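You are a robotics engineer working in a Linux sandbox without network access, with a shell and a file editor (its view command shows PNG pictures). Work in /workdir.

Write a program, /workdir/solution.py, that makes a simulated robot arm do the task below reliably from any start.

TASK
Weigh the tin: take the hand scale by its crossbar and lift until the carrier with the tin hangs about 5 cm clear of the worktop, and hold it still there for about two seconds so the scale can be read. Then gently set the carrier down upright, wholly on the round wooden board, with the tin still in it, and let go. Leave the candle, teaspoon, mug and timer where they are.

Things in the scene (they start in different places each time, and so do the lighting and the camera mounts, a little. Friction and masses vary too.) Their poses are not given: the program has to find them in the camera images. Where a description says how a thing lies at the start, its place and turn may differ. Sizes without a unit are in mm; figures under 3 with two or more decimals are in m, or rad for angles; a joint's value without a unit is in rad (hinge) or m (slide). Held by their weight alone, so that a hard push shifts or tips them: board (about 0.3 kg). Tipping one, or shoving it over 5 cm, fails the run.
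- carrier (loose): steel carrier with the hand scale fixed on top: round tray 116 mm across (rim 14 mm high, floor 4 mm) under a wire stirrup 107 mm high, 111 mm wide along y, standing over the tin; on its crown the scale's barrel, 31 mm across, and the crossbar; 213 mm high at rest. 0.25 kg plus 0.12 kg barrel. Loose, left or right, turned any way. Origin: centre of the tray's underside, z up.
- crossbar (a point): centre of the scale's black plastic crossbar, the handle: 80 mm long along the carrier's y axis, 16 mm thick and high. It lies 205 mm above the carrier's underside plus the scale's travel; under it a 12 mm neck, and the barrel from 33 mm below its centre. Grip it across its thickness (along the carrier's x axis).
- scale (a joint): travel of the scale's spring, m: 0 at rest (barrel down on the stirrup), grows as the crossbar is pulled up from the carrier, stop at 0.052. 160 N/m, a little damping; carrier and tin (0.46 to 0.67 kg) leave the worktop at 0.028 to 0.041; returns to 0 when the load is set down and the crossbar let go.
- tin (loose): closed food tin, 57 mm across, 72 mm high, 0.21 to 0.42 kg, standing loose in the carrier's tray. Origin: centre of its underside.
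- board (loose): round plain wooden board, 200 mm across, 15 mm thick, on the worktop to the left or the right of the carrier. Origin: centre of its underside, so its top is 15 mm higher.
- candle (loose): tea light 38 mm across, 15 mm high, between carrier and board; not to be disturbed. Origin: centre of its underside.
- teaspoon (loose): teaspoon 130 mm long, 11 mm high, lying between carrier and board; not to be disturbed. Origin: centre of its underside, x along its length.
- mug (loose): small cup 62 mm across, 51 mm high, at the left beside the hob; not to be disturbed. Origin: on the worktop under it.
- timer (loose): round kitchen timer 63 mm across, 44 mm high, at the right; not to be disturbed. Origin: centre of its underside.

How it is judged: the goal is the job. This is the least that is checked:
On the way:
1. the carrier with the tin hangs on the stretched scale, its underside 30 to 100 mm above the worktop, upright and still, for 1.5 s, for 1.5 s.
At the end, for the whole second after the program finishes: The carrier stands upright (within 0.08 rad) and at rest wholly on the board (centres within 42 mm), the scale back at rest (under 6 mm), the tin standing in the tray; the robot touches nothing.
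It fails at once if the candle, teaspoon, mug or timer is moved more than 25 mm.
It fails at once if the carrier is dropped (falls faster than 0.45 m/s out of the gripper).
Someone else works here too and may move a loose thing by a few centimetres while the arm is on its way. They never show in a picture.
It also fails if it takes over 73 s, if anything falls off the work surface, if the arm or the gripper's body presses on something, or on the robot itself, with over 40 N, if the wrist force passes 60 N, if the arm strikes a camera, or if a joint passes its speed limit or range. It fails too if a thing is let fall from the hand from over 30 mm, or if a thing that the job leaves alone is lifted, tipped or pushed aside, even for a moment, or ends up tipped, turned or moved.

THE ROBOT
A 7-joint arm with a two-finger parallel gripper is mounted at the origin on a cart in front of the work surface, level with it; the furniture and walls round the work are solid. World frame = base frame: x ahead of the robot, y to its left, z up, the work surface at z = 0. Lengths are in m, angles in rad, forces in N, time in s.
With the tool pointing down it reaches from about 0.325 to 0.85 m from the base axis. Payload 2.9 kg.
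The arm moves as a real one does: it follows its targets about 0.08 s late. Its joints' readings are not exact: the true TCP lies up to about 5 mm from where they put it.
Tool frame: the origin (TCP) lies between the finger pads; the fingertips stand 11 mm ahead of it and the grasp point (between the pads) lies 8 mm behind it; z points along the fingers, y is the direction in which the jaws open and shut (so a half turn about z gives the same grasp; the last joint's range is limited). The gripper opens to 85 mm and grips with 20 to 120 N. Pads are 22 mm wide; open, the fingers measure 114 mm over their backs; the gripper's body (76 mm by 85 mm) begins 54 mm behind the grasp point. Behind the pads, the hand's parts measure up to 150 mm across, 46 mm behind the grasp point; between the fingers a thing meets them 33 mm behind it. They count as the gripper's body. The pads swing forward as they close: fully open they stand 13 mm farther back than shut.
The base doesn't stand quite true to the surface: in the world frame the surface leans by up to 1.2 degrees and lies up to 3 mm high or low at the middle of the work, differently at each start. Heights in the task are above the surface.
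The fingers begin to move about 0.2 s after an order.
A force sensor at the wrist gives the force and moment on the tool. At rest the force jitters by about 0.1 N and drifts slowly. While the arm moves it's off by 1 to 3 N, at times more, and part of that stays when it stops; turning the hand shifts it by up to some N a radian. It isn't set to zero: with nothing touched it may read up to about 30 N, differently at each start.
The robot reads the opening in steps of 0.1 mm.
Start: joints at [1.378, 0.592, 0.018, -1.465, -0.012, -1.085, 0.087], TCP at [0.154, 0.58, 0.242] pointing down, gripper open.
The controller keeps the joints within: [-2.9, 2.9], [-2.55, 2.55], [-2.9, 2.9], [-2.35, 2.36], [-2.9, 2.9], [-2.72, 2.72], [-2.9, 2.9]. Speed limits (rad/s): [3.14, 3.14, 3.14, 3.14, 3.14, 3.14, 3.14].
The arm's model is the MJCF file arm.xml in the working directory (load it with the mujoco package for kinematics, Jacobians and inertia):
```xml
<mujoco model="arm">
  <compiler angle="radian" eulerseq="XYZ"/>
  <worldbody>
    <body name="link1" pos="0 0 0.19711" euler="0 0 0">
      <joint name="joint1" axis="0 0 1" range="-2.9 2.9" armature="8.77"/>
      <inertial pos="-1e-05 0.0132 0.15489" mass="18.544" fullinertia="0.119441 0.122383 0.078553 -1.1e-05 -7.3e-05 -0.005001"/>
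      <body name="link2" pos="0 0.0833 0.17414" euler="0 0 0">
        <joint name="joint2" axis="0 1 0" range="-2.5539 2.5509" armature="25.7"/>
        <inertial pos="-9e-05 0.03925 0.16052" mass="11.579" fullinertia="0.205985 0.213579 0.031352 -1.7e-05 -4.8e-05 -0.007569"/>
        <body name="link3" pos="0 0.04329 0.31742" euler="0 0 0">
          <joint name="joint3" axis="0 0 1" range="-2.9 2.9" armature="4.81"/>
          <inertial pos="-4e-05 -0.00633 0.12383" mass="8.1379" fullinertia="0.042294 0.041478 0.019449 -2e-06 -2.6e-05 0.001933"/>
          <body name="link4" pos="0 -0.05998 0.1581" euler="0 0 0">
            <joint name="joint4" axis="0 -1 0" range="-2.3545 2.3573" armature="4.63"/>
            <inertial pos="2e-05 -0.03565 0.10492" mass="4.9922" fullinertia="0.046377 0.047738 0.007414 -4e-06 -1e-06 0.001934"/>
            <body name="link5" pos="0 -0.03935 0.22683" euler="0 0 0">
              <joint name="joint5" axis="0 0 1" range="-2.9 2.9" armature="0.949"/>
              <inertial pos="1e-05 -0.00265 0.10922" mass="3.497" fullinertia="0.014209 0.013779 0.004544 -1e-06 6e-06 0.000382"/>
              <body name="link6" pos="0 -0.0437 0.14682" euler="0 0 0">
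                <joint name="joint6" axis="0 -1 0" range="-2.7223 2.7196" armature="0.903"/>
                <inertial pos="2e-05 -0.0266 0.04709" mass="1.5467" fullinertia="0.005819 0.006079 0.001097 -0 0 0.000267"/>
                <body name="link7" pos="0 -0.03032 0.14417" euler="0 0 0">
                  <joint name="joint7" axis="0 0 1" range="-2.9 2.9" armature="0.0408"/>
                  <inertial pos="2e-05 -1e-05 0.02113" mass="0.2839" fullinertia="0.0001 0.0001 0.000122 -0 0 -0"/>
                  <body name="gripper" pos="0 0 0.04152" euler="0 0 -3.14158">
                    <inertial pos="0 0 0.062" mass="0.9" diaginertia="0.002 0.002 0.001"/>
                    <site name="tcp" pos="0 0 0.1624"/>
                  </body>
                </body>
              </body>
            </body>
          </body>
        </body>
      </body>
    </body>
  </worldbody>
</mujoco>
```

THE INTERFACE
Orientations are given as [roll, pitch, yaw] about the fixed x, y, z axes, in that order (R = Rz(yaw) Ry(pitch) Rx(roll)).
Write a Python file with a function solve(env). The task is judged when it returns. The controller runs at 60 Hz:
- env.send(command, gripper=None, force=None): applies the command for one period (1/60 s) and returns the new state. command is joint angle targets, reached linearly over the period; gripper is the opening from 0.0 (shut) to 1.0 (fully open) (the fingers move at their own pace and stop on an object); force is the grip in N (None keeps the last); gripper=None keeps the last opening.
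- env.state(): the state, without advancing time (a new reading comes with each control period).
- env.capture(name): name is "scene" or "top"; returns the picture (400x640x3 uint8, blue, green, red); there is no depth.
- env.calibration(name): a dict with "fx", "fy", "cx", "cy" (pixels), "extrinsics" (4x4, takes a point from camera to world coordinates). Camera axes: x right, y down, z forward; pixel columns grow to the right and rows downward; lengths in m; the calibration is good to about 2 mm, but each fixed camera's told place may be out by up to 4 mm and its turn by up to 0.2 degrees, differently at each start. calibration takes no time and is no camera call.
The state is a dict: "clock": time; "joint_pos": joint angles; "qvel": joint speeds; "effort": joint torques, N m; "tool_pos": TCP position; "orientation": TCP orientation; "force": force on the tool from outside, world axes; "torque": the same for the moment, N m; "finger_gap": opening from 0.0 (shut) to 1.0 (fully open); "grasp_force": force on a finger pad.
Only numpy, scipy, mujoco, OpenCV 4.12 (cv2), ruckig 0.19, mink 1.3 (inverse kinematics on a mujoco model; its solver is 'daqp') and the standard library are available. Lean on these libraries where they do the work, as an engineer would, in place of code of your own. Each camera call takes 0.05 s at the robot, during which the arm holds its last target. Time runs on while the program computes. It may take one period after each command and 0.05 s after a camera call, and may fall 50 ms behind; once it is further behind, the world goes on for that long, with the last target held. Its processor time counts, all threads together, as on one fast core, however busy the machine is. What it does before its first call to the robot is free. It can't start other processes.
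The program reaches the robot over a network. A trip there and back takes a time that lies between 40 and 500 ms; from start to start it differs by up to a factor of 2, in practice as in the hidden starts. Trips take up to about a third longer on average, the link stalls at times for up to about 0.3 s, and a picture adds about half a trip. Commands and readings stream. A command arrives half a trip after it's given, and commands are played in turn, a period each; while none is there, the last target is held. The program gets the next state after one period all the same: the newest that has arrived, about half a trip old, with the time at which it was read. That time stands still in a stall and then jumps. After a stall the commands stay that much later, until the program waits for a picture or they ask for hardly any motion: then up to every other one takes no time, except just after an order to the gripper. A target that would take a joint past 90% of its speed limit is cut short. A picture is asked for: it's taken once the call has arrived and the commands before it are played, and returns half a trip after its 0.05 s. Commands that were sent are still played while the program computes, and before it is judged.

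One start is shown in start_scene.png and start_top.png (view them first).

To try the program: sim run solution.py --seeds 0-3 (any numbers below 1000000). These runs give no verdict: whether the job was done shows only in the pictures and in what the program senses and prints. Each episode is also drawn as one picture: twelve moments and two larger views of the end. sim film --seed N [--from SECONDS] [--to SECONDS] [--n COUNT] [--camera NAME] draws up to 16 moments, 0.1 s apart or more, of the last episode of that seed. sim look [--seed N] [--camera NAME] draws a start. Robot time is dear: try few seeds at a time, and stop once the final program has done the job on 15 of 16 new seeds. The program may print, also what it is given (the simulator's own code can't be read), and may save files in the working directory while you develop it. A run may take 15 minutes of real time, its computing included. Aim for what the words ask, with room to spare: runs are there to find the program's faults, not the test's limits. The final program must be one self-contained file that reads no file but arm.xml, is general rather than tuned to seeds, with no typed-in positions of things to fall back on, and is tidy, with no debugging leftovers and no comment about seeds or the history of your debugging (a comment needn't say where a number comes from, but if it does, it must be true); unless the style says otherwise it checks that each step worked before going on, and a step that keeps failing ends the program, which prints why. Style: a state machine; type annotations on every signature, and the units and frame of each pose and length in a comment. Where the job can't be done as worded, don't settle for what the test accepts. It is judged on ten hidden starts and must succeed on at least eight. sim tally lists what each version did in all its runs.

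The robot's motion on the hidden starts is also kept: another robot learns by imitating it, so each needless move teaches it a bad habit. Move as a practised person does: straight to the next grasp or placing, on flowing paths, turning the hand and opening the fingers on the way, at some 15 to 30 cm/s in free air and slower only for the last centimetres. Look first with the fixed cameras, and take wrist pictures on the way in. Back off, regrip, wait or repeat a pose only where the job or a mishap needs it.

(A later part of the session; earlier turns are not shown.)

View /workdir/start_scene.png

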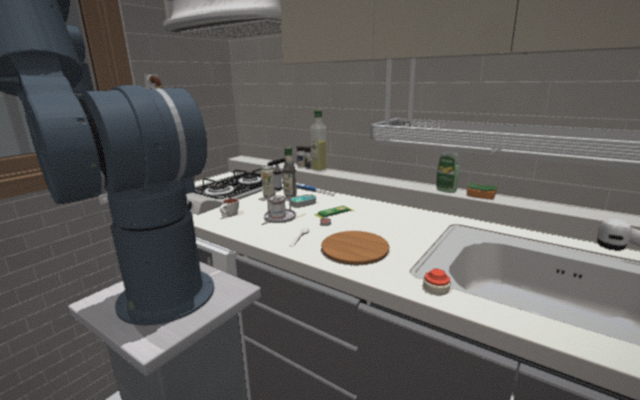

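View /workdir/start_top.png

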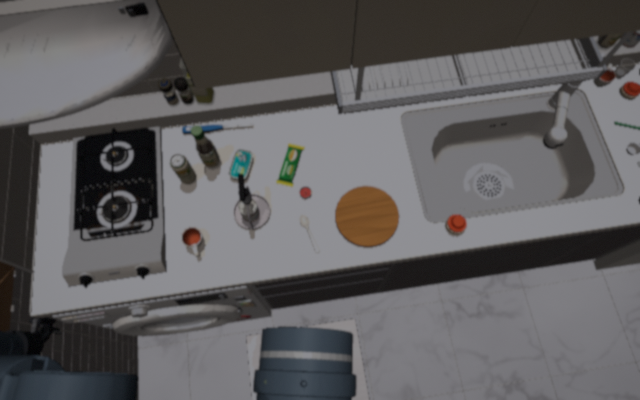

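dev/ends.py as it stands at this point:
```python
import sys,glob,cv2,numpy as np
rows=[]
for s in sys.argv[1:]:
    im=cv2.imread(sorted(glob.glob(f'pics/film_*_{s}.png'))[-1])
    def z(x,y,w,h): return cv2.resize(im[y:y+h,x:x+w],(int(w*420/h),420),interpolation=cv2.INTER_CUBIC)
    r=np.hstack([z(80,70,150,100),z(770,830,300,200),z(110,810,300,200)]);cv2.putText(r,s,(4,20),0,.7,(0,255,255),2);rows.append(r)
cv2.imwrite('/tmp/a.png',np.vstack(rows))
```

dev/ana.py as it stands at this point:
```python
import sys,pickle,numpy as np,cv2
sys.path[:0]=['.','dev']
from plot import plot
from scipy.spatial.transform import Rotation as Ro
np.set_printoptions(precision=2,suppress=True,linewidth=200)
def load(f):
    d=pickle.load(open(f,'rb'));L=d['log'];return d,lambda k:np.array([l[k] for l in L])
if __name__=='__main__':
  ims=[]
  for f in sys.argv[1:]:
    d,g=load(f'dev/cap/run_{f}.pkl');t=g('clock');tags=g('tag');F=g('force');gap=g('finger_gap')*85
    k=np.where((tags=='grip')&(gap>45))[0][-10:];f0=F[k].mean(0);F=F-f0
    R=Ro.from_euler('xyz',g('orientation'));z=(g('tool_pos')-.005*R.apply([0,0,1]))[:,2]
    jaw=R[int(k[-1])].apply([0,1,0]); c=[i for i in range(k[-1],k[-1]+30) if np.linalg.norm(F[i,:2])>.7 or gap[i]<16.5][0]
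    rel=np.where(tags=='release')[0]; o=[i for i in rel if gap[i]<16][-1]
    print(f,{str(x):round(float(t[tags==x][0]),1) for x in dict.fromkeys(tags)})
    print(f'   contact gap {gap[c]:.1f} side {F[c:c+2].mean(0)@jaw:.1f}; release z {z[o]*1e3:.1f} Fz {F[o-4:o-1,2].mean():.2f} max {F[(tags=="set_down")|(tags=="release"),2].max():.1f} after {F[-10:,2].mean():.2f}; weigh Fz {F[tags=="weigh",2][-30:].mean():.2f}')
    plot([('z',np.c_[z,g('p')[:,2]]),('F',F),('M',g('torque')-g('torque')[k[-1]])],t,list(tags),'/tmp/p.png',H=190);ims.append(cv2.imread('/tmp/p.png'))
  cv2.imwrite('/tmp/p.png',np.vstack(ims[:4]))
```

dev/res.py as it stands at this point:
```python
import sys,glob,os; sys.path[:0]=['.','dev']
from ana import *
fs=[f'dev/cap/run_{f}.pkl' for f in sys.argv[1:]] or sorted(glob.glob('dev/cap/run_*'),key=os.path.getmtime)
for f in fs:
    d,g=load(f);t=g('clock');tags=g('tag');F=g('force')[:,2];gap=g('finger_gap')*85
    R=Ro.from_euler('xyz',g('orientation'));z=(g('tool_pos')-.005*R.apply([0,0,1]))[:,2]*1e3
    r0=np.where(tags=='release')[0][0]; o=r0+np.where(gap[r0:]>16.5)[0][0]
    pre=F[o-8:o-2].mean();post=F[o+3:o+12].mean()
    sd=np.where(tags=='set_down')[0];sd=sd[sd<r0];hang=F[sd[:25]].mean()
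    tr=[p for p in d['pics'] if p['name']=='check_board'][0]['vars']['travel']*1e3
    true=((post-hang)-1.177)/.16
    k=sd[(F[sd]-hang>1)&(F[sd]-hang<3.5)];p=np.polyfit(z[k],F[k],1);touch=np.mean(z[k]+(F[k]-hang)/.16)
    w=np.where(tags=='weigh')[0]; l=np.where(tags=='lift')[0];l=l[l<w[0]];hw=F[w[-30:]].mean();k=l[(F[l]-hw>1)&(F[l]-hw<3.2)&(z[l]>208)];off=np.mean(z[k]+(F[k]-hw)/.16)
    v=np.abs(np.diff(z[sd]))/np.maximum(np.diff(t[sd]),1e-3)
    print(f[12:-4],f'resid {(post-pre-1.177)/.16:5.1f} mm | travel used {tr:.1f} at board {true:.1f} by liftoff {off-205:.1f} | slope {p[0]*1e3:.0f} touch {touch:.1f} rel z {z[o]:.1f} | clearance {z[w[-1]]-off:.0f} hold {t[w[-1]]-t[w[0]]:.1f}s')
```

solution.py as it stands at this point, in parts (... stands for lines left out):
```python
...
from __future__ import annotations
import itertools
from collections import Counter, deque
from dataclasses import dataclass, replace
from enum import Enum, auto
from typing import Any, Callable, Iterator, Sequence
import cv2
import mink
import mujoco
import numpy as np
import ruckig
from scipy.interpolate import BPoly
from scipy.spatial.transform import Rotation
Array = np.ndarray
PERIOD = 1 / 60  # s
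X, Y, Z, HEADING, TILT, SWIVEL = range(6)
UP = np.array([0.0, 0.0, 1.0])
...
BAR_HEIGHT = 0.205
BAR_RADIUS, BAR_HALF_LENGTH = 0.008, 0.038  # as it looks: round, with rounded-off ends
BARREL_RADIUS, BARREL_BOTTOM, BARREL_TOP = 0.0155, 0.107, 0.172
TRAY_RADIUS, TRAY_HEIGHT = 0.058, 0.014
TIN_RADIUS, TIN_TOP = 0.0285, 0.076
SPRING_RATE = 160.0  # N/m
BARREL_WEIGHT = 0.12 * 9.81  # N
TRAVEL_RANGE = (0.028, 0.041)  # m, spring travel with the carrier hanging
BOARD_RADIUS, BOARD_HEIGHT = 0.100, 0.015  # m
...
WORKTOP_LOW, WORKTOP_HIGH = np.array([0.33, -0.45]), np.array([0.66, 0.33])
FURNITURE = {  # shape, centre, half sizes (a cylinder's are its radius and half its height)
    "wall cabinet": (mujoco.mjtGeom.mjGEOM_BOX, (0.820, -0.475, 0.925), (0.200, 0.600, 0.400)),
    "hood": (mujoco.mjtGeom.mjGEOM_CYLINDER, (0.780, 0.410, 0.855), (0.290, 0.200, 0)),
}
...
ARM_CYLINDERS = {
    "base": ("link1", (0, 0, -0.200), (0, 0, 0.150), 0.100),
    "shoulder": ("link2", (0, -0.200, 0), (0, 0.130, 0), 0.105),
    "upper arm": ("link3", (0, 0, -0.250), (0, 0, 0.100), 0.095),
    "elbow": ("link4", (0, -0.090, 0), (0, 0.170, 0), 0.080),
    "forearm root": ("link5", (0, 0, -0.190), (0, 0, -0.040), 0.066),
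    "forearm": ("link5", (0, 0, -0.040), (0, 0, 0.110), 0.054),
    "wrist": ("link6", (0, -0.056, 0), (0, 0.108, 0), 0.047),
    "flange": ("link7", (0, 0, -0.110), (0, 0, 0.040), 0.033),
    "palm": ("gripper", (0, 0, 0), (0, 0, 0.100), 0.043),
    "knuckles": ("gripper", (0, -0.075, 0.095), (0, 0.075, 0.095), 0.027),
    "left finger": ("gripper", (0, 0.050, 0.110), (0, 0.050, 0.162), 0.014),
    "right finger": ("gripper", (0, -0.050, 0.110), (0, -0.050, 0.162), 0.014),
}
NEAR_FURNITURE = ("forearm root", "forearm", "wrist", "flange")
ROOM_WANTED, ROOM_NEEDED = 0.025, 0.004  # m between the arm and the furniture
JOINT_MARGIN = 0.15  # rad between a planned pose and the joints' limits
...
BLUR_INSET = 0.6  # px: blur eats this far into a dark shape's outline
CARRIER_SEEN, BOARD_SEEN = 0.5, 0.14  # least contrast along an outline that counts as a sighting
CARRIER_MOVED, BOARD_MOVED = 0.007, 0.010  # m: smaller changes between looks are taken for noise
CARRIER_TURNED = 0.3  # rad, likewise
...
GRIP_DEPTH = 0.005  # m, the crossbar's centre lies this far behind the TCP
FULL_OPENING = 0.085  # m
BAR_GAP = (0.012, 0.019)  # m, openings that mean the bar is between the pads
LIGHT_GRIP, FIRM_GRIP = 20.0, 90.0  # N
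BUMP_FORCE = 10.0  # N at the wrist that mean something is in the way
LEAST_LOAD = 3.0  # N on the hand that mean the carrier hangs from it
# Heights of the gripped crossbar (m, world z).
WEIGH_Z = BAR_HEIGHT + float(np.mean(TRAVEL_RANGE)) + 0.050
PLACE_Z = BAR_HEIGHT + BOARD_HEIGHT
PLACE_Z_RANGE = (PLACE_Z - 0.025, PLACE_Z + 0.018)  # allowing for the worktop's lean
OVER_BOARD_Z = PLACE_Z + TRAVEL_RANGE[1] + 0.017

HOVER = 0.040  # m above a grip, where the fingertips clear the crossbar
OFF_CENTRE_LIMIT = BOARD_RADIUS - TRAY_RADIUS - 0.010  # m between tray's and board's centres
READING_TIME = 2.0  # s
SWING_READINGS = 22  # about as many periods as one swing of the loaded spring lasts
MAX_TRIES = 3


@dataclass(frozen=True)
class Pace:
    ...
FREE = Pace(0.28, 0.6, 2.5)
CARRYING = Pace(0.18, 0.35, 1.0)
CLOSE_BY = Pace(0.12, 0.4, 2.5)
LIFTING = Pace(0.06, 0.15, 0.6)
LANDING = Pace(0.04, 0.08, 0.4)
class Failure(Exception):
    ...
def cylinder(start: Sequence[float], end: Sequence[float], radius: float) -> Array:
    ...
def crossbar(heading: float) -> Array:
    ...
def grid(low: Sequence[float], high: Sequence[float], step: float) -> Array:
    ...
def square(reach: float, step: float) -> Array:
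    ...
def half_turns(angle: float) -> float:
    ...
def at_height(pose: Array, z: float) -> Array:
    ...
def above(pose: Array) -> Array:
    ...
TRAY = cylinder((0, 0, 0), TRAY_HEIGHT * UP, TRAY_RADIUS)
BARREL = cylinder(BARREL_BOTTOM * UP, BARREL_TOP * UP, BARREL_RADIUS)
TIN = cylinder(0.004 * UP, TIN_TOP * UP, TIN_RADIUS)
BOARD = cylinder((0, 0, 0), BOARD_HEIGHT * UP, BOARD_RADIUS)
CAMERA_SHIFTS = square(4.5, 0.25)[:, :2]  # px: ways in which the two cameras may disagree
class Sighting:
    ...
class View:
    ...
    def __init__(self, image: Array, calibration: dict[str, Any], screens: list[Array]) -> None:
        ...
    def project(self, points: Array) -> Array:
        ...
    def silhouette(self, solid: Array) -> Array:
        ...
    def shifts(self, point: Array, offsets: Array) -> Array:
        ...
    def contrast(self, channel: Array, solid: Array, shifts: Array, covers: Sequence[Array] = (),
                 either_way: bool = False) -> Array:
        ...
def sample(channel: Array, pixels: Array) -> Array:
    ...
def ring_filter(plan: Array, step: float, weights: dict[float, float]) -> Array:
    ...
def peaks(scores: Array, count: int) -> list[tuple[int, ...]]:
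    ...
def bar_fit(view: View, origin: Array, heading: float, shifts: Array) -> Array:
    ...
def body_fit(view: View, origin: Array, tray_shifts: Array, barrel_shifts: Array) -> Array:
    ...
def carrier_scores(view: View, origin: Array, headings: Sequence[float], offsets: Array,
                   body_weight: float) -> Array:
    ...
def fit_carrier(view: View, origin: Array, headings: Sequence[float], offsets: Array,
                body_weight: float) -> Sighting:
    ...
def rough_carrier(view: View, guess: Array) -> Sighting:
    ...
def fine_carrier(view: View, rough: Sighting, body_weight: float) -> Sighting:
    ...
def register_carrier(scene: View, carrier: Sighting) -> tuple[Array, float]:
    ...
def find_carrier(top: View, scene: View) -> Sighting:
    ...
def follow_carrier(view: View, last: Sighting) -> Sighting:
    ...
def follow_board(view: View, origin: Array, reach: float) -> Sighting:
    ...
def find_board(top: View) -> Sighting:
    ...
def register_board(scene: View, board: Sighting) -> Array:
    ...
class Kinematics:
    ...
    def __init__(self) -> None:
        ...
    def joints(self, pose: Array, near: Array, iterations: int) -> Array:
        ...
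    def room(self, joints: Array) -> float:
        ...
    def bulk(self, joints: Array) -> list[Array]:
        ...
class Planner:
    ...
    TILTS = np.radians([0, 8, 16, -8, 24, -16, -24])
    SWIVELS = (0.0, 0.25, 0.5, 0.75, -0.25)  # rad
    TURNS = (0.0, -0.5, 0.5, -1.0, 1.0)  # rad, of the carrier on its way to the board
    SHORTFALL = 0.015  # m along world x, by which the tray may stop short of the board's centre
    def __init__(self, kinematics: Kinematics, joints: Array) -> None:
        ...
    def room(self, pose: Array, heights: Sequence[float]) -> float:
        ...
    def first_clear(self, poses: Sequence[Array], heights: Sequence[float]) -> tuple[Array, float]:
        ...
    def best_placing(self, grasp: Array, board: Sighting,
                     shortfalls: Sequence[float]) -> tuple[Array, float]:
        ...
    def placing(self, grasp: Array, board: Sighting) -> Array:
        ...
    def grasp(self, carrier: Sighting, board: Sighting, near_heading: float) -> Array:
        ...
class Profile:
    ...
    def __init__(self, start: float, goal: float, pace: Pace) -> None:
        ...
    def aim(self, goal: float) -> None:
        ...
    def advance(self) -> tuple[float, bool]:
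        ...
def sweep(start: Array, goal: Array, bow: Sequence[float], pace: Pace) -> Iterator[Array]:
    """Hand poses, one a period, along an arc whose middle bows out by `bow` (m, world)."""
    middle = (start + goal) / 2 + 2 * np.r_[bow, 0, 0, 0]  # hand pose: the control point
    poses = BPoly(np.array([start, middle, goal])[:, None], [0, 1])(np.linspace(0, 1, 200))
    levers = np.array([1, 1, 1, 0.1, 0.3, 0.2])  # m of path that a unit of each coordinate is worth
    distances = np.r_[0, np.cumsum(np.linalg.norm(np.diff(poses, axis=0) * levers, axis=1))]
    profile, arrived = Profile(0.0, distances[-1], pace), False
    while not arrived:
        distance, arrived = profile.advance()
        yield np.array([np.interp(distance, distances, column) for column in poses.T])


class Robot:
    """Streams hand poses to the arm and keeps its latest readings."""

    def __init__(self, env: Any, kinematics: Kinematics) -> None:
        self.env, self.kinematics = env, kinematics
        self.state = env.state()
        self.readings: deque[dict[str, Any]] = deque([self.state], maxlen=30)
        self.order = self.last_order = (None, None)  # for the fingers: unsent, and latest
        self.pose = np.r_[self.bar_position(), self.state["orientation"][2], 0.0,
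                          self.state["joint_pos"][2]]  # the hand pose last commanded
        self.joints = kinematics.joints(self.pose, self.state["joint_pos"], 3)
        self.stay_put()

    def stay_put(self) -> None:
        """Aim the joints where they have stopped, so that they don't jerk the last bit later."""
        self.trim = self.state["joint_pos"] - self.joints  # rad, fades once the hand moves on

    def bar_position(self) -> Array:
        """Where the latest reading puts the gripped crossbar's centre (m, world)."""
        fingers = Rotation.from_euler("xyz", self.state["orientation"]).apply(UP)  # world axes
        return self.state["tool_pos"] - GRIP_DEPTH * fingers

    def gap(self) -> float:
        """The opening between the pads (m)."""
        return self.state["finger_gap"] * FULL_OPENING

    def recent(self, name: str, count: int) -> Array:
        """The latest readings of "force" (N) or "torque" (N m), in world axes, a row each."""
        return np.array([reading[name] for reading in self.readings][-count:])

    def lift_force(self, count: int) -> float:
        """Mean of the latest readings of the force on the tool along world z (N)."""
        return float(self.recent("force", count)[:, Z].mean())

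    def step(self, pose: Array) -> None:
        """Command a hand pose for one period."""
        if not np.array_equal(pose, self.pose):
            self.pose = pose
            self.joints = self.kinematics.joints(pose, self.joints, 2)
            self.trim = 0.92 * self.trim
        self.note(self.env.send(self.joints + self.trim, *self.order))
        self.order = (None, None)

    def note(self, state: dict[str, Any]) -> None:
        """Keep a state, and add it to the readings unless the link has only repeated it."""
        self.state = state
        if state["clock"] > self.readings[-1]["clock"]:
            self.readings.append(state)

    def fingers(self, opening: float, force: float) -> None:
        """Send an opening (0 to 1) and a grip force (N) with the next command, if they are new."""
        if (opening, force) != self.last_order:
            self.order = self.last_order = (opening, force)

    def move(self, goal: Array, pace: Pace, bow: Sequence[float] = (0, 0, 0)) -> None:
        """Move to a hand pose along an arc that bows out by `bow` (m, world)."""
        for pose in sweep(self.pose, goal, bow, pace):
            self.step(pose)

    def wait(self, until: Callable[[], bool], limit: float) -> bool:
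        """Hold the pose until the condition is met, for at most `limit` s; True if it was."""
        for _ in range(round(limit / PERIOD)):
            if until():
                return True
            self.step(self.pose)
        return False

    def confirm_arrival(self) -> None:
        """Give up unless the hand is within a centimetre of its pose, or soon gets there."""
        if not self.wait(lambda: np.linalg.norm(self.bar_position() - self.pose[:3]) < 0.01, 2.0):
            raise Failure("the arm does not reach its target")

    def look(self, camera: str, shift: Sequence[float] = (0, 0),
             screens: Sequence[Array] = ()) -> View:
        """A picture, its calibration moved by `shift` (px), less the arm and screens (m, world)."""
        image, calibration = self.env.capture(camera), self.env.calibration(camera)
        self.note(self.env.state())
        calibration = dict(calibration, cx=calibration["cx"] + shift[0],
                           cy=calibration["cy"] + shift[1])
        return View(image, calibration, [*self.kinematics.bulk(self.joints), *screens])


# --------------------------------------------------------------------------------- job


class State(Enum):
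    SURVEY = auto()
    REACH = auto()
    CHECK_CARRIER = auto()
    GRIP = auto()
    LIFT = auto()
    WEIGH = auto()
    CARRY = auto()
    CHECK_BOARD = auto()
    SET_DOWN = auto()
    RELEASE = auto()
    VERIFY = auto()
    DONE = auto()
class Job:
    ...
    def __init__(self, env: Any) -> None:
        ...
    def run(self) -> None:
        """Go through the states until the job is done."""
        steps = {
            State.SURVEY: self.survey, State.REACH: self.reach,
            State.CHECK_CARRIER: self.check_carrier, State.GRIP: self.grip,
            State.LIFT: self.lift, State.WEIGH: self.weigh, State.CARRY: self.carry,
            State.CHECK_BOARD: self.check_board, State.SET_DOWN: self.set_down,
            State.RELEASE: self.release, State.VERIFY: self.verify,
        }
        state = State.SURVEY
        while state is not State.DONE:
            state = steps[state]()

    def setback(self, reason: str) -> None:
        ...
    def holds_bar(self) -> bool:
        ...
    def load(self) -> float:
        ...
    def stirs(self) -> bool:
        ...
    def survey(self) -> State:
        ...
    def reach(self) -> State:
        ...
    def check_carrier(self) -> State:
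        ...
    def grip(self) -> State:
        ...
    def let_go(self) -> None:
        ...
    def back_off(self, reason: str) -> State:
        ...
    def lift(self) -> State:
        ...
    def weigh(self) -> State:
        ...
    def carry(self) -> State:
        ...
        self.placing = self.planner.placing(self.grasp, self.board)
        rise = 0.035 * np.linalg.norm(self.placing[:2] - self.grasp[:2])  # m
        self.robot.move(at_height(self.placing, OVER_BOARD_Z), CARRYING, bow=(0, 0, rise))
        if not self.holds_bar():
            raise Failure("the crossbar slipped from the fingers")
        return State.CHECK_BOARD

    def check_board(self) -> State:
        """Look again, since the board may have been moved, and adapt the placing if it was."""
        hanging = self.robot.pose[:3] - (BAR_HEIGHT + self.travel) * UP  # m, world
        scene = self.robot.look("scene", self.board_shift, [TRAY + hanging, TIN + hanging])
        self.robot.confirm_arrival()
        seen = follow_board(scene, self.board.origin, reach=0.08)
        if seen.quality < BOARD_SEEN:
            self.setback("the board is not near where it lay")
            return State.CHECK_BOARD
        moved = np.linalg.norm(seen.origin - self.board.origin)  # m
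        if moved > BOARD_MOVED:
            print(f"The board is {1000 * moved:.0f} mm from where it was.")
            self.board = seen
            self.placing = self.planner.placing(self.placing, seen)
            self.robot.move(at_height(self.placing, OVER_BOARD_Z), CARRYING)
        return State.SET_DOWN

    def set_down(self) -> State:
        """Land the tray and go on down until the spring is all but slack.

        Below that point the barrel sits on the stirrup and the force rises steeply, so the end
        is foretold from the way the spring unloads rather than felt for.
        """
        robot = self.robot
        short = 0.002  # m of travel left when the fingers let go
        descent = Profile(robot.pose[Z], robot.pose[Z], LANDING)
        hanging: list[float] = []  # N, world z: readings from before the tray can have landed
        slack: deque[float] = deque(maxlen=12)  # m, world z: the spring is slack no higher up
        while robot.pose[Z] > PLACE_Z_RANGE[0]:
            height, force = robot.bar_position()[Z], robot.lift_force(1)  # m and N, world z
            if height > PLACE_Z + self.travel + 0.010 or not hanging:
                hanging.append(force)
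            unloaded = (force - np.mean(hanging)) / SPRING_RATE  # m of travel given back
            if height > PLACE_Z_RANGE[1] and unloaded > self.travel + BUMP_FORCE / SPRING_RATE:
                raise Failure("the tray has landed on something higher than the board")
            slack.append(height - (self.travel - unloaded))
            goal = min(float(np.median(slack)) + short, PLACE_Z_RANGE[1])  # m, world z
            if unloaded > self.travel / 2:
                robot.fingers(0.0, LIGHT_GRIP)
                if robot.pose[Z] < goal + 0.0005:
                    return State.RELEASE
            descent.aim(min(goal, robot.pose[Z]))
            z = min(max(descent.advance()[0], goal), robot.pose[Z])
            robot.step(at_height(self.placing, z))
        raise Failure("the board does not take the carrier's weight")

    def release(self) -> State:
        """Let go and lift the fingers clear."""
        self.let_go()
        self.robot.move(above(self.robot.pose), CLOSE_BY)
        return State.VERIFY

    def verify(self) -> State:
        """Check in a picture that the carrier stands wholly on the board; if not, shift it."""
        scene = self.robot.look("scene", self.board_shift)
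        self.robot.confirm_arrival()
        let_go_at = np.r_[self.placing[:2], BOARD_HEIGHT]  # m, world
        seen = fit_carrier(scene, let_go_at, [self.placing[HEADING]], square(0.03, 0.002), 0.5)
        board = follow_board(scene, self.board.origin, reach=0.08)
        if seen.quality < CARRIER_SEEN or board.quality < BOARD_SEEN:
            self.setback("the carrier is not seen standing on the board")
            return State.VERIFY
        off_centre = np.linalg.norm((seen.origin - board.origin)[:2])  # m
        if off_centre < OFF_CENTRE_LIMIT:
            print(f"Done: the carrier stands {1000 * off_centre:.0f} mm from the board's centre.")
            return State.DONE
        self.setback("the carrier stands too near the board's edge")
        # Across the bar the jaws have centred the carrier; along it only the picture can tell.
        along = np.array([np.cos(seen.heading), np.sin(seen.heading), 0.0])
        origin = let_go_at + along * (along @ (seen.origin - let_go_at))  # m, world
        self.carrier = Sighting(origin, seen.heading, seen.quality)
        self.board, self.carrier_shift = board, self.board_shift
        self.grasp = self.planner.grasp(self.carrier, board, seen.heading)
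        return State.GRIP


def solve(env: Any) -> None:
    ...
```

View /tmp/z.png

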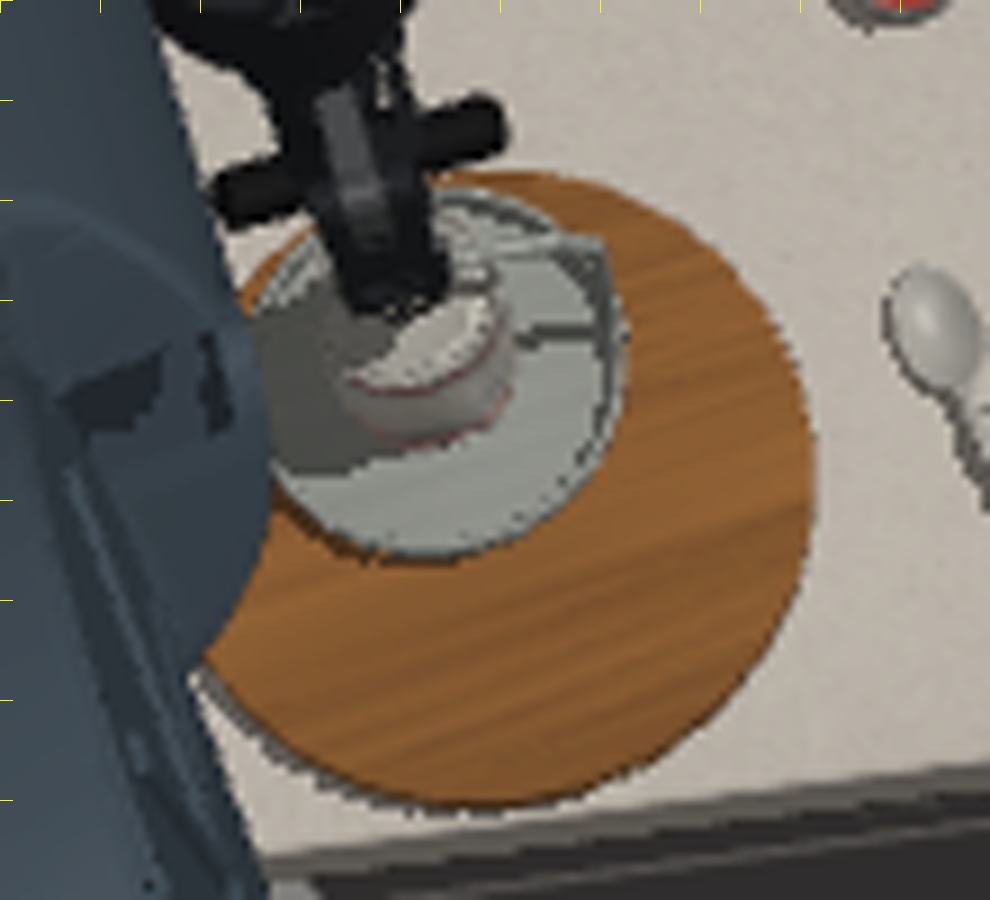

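```bash
cd /workdir; md5sum solution.py; python - <<'E'
exec(open('dev/ed.py').read())
rep('''OFF_CENTRE_LIMIT = BOARD_RADIUS - TRAY_RADIUS - 0.010  # m between tray's and board's centres
''','''OFF_CENTRE_LIMIT = BOARD_RADIUS - TRAY_RADIUS  # m between centres, with the tray at the edge
LANDING_MARGIN, FINAL_MARGIN = 0.018, 0.008  # m to keep within it, before and after letting go
''')
rep('''    SET_DOWN = auto()
''','''    SET_DOWN = auto()
    CHECK_LANDING = auto()
''')
rep('''            State.RELEASE: self.release, State.VERIFY: self.verify,
''','''            State.CHECK_LANDING: self.check_landing, State.RELEASE: self.release,
            State.VERIFY: self.verify,
''')
between('    def check_board(','    def set_down(','''    def board_under(self, tray: Array) -> Sighting:
        """The board, seen anew past the held carrier, whose origin is at `tray` (m, world)."""
        while True:
            scene = self.robot.look("scene", self.board_shift, [TRAY + tray, TIN + tray])
            seen = follow_board(scene, self.board.origin, reach=0.08)
            if seen.quality >= BOARD_SEEN:
                return seen
            self.setback("the board is not near where it lay")

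    def check_board(self) -> State:
        """Look again, since the board may have been moved, and adapt the placing if it was."""
        seen = self.board_under(self.robot.pose[:3] - (BAR_HEIGHT + self.travel) * UP)
        self.robot.confirm_arrival()
        moved = np.linalg.norm(seen.origin - self.board.origin)  # m
        if moved > BOARD_MOVED:
            print(f"The board is {1000 * moved:.0f} mm from where it was.")
            self.board = seen
            self.placing = self.planner.placing(self.placing, seen)
            self.robot.move(at_height(self.placing, OVER_BOARD_Z), CARRYING)
        return State.SET_DOWN

''')
rep('''                    return State.RELEASE
''','''                    return State.CHECK_LANDING
''')
rep('''    def release(''','''    def check_landing(self) -> State:
        """Before letting go, check that the tray is well inside the board's edge."""
        seen = self.board_under(np.r_[self.placing[:2], BOARD_HEIGHT])
        off_centre = np.linalg.norm(self.placing[:2] - seen.origin[:2])  # m
        if off_centre < OFF_CENTRE_LIMIT - LANDING_MARGIN:
            return State.RELEASE
        self.setback("the tray has landed too near the board's edge")
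        self.board, self.grasp = seen, self.robot.pose
        return State.LIFT

    def release(''')
rep('''        off_centre = np.linalg.norm((seen.origin - board.origin)[:2])  # m
        if off_centre < OFF_CENTRE_LIMIT:
            print(f"Done: the carrier stands {1000 * off_centre:.0f} mm from the board's centre.")
''','''        # The picture and the arm each say where the tray is; the worse of the two counts.
        off_centre = max(np.linalg.norm((tray - board.origin)[:2])
                         for tray in (seen.origin, let_go_at))  # m
        if off_centre < OFF_CENTRE_LIMIT - FINAL_MARGIN:
            print(f"Done: the carrier is about {1000 * off_centre:.0f} mm from the board's centre.")
''')
save()
E
awk 'length>100' solution.py; python dev/paths.py 1; md5sum solution.py; sim run solution.py --seeds 1004; sim run solution.py --seeds 70
```

```text
5e7597348c0afdb75f264a9ff05ef0a2  solution.py
33 [ 0.529  0.173  0.205 -1.37  -0.14   0.75 ] [ 0.506 -0.216 -1.37   0.75 ] [0.028 0.015 0.015] v 0.89 lim 0.39 j4 T 3.0 3.0
0 100
9e44eaee69d616ca7d58449b09e677e3  solution.py
seed 1004: ran (23.62 s, 0.11 s of it while the program computed)
  peaks (forces smoothed over 0.04 s; joint_speed as a share of its limit): {'wrist_N': 7.7, 'joint_speed': 0.2}; upsets: ['board was moved 32 mm at 14.8 s']
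  printed:
    The scale hung still for 2 s, stretched by about 38 mm.
    Trying again: the tray has landed too near the board's edge.
    Done: the carrier is about 4 mm from the board's centre.
seed 1004 drawn, picture: /workdir/pics/film_25_1004.png
1 run
seed 70: ran (24.33 s, 0.12 s of it while the program computed)
  peaks (forces smoothed over 0.04 s; joint_speed as a share of its limit): {'wrist_N': 7.99, 'joint_speed': 0.24}; upsets: ['board was moved 34 mm at 15.9 s']
  printed:
    The scale hung still for 2 s, stretched by about 37 mm.
    Trying again: the tray has landed too near the board's edge.
    Done: the carrier is about 3 mm from the board's centre.
seed 70 drawn, picture: /workdir/pics/film_26_70.png
1 run
```

```bash
cd /workdir; sim run solution.py --seeds 2001-2004 | grep -v drawn; python dev/ends.py 2001 2002 2003 2004
```

View /tmp/a.png

```text
seed 2001: ran (18.37 s, 0.1 s of it while the program computed)
  peaks (forces smoothed over 0.04 s; joint_speed as a share of its limit): {'wrist_N': 8.56, 'joint_speed': 0.28}
  printed:
    The scale hung still for 2 s, stretched by about 37 mm.
    Done: the carrier is about 0 mm from the board's centre.
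seed 2002: ran (19.02 s, 0.09 s of it while the program computed)
  peaks (forces smoothed over 0.04 s; joint_speed as a share of its limit): {'wrist_N': 34.48, 'joint_speed': 0.19}
  printed:
    The scale hung still for 2 s, stretched by about 41 mm.
    Done: the carrier is about 2 mm from the board's centre.
seed 2003: ran (19.2 s, 0.09 s of it while the program computed)
  peaks (forces smoothed over 0.04 s; joint_speed as a share of its limit): {'wrist_N': 10.07, 'joint_speed': 0.33}
  printed:
    The scale hung still for 2 s, stretched by about 35 mm.
    Done: the carrier is about 8 mm from the board's centre.
seed 2004: ran (18.81 s, 0.1 s of it while the program computed)
  peaks (forces smoothed over 0.04 s; joint_speed as a share of its limit): {'wrist_N': 8.29, 'joint_speed': 0.2}; upsets: ['board was moved 35 mm at 12.1 s']
  printed:
    The scale hung still for 2 s, stretched by about 40 mm.
    The board is 34 mm from where it was.
    Done: the carrier is about 1 mm from the board's centre.
4 run
```

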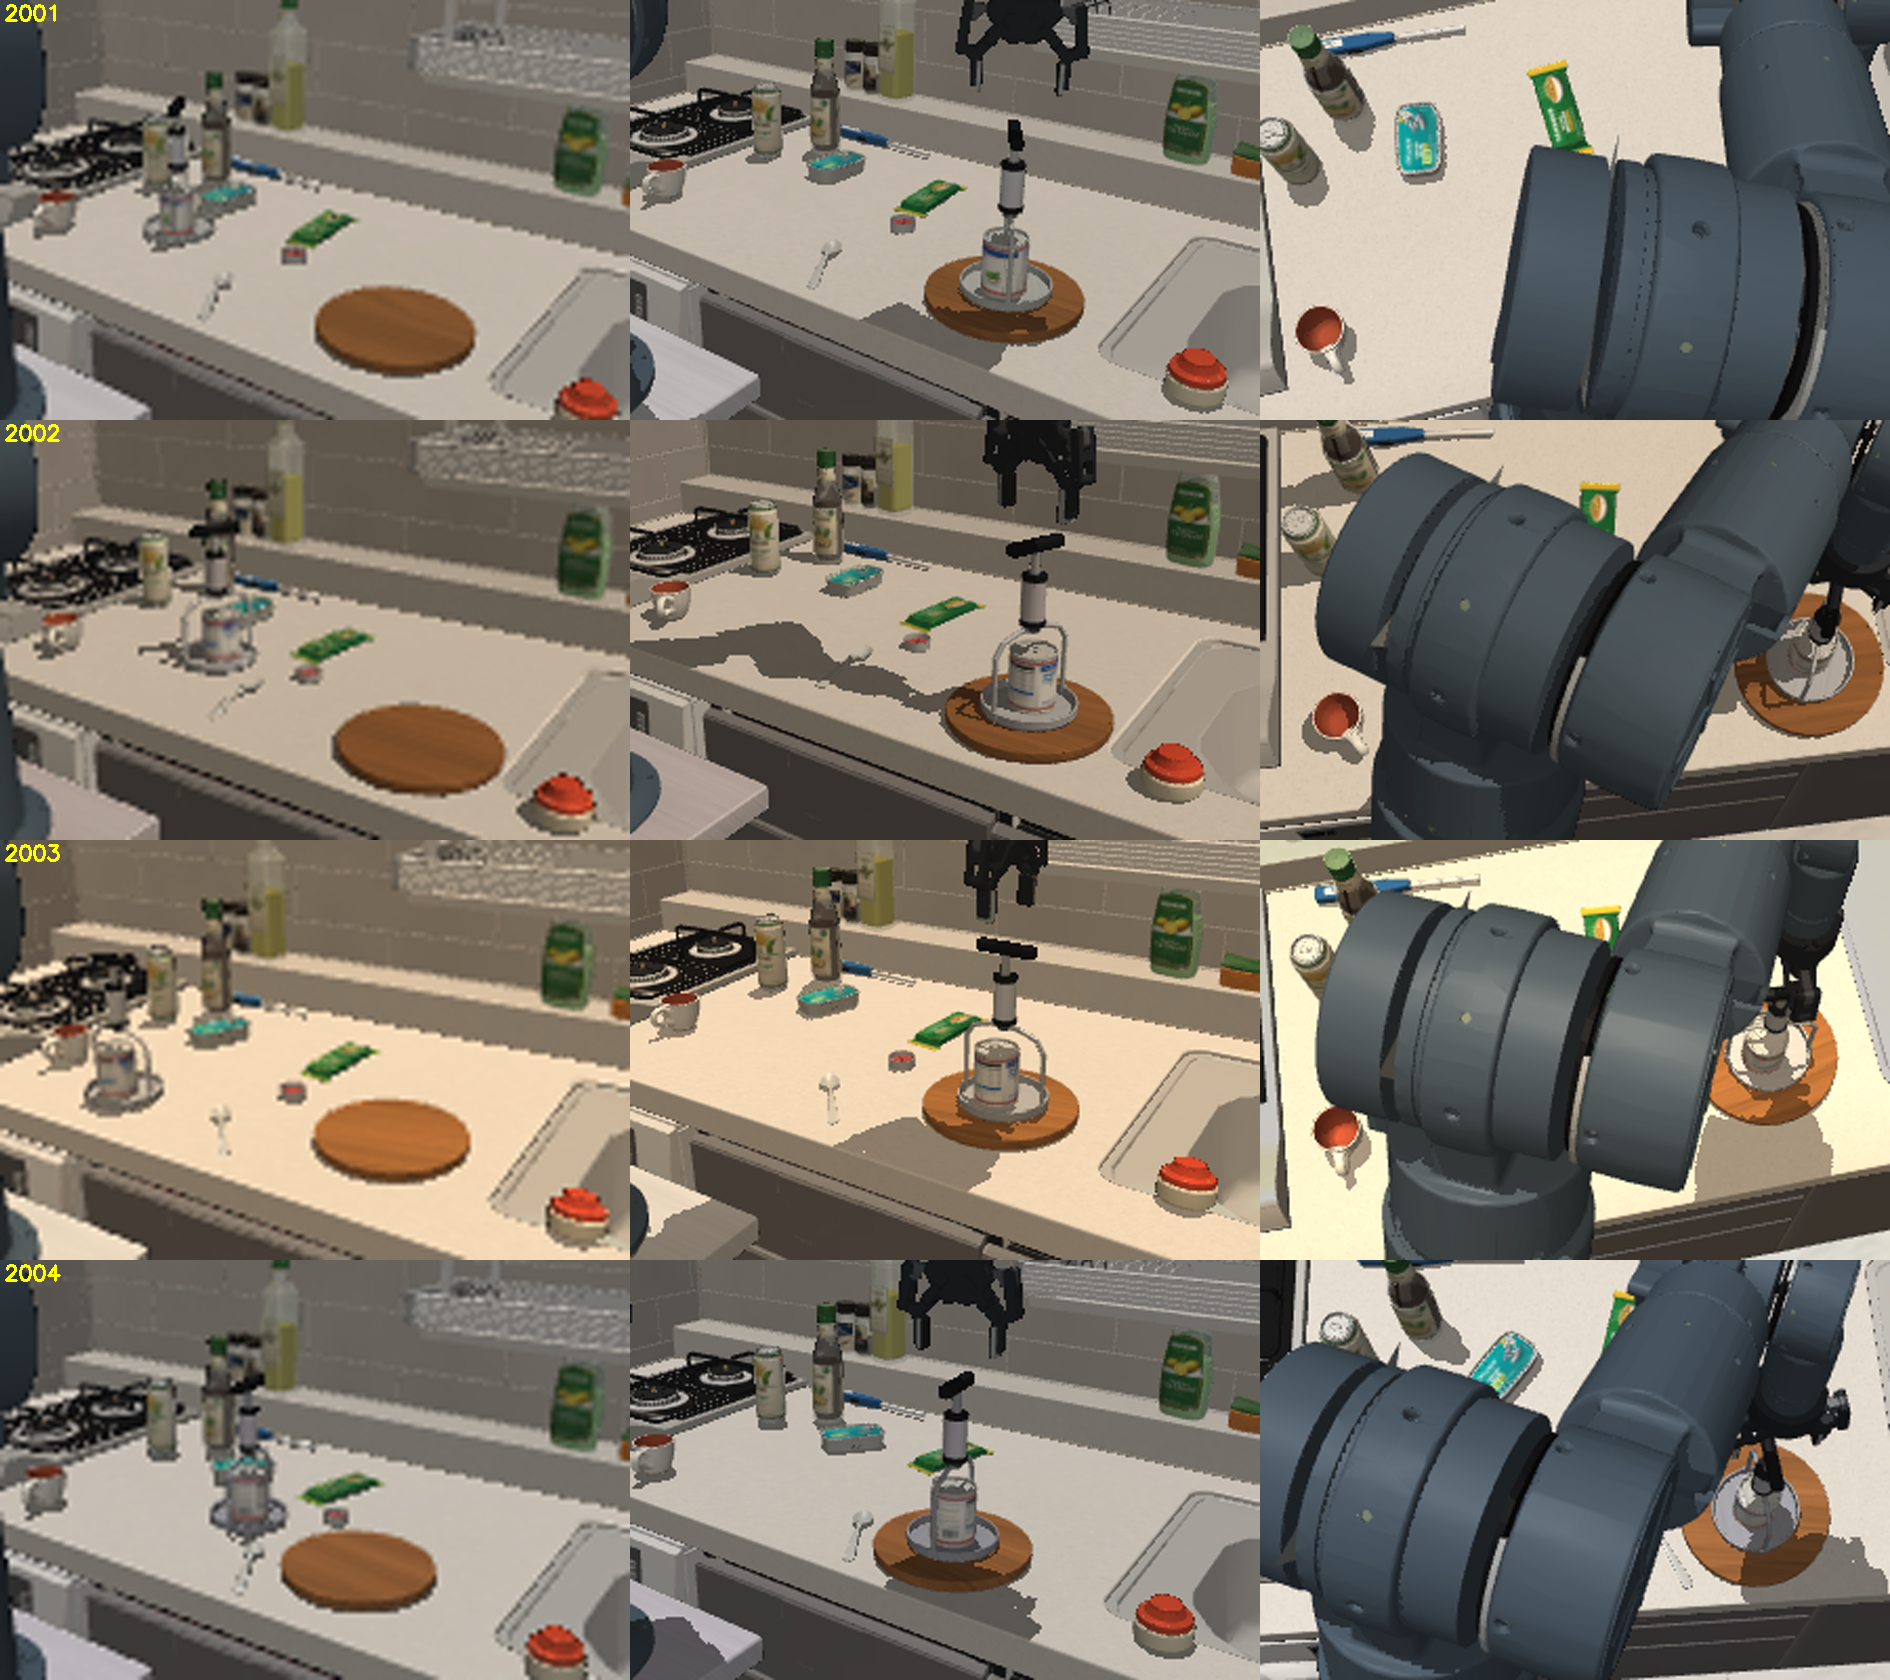

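```bash
cd /workdir; cat solution.py dev/wrap.py > dev/logged.py; sim run dev/logged.py --seeds 2002 | tee /tmp/o.txt; id=$(grep -o 'run_[0-9]*' /tmp/o.txt | cut -d_ -f2); python dev/ana.py $id; python dev/res.py $id; python - $id <<'E'
import sys; sys.path[:0]=['.','dev']
from ana import *
d,g=load(f'dev/cap/run_{sys.argv[1]}.pkl');t=g('clock');tags=g('tag');F=g('force');gap=g('finger_gap')*85
k=np.where((tags=='grip')&(gap>45))[0][-10:];F=F-F[k].mean(0);i=np.linalg.norm(F,axis=1).argmax();print(t[i],tags[i],F[i])
for j in list(range(k[0]-20,k[-1]+30,3))+list(range(max(i-45,0),min(i+20,len(t)),3)): print(round(t[j],2),tags[j],round(g('p')[j,2]*1e3,1),round(g('tool_pos')[j,2]*1e3+5,1),round(gap[j],1),F[j],round(g('grasp_force')[j]))
E
```

View /tmp/p.png

```text
seed 2002: ran (19.02 s, 0.09 s of it while the program computed)
  peaks (forces smoothed over 0.04 s; joint_speed as a share of its limit): {'wrist_N': 34.48, 'joint_speed': 0.19}
  printed:
    The scale hung still for 2 s, stretched by about 41 mm.
    Done: the carrier is about 2 mm from the board's centre.
    dev/cap/run_60045.pkl [ 0.513  0.06   0.205 -0.349  0.     0.   ]
seed 2002 drawn, picture: /workdir/pics/film_31_2002.png
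1 run
60045 {'reach': 0.7, 'grip': 4.2, 'lift': 5.7, 'weigh': 7.8, 'carry': 10.0, 'set_down': 13.4, 'release': 15.9}
   contact gap 21.5 side 2.6; release z 220.1 Fz 33.16 max 33.5 after -0.65; weigh Fz -7.70
60045 resid -217.4 mm | travel used 40.6 at board 35.6 by liftoff 40.6 | slope -142 touch 258.1 rel z 218.6 | clearance 44 hold 2.2s
15.9167 release [-5.78  3.68 33.5 ]
4.95 grip 205.0 214.8 85.0 [ 0.37  0.27 -0.92] 0
5.0 grip 205.0 210.7 85.0 [-0.08  0.06 -0.38] 0
5.04 grip 205.0 207.9 85.0 [ 0.13 -0.47 -0.42] 0
5.08 grip 205.0 205.8 85.0 [ 0.09 -0.32 -0.77] 0
5.15 grip 205.0 204.3 84.4 [ 0.16  0.23 -0.75] 0
5.19 grip 205.0 204.2 79.4 [-0.02  0.29 -0.18] 0
5.25 grip 205.0 204.4 71.8 [0.23 0.45 0.4 ] 0
5.3 grip 205.0 204.3 64.7 [ 0.03 -0.07  0.02] 0
5.34 grip 205.0 204.2 58.8 [-0.05 -0.01 -0.17] 0
5.4 grip 205.0 204.4 50.2 [ 0.07 -0.06  0.19] 0
5.45 grip 205.0 204.3 42.5 [-0.09 -0.02  0.12] 0
5.5 grip 205.0 204.3 34.6 [-0.02  0.05 -0.23] 0
5.54 grip 205.0 204.3 28.1 [ 0.05 -0.15  0.01] 0
5.6 grip 205.0 204.4 18.8 [-0.66 -2.16  2.21] 1
5.65 lift 205.0 204.4 15.6 [ 0.91 -1.92 -1.77] 20
5.68 lift 205.0 204.2 15.5 [-0.58 -0.74 -1.59] 20
5.75 lift 205.2 204.2 15.5 [-0.23 -0.7  -1.83] 20
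5.8 lift 205.5 204.3 15.5 [-0.35 -0.14 -1.79] 20
5.85 lift 206.0 204.2 15.5 [ 0.59 -0.53 -1.91] 20
5.9 lift 206.9 204.0 15.5 [ 1.13  0.   -1.89] 20
14.81 set_down 235.3 247.1 14.1 [ 0.17 -0.13 -5.73] 91
14.86 set_down 233.3 245.3 14.1 [-0.31 -0.05 -5.39] 91
14.91 set_down 231.3 243.3 14.1 [-0.52 -0.04 -5.06] 91
14.96 set_down 229.4 241.2 14.1 [-0.6  -0.1  -4.61] 92
15.01 set_down 227.5 239.2 14.1 [-0.44 -0.22 -4.33] 92
15.03 set_down 225.7 238.2 14.1 [-0.35 -0.11 -4.22] 92
15.1 set_down 224.0 235.5 14.1 [-0.56 -0.31 -3.86] 92
15.16 set_down 222.6 233.2 14.1 [-0.41 -0.79 -3.27] 92
15.21 set_down 221.3 231.2 14.1 [-0.45 -0.99 -3.39] 92
15.26 set_down 220.3 229.2 14.1 [-0.32 -1.29 -3.24] 92
15.31 set_down 219.4 227.2 14.1 [-0.43 -1.24 -2.72] 92
15.34 set_down 218.7 226.0 14.1 [-0.58 -1.23 -2.5 ] 92
15.4 set_down 218.1 224.0 14.1 [-0.18 -1.7  -2.54] 92
15.46 set_down 217.5 222.3 14.1 [-0.12 -1.58 -1.94] 92
15.51 set_down 216.9 221.1 14.1 [ 0.06 -1.48 -1.51] 92
15.92 release 216.7 220.1 14.1 [-5.78  3.68 33.5 ] 97
15.98 release 216.7 220.1 14.1 [-5.91  3.6  32.9 ] 97
16.03 release 216.7 220.1 14.1 [-5.94  3.41 33.23] 97
16.08 release 216.7 220.1 14.1 [-5.82  3.53 32.9 ] 97
16.13 release 216.7 220.1 14.1 [-5.94  3.47 33.04] 97
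16.18 release 216.7 220.1 14.1 [-5.8   3.38 33.02] 97
16.23 release 216.7 220.1 14.1 [-6.08  3.44 33.2 ] 97
```

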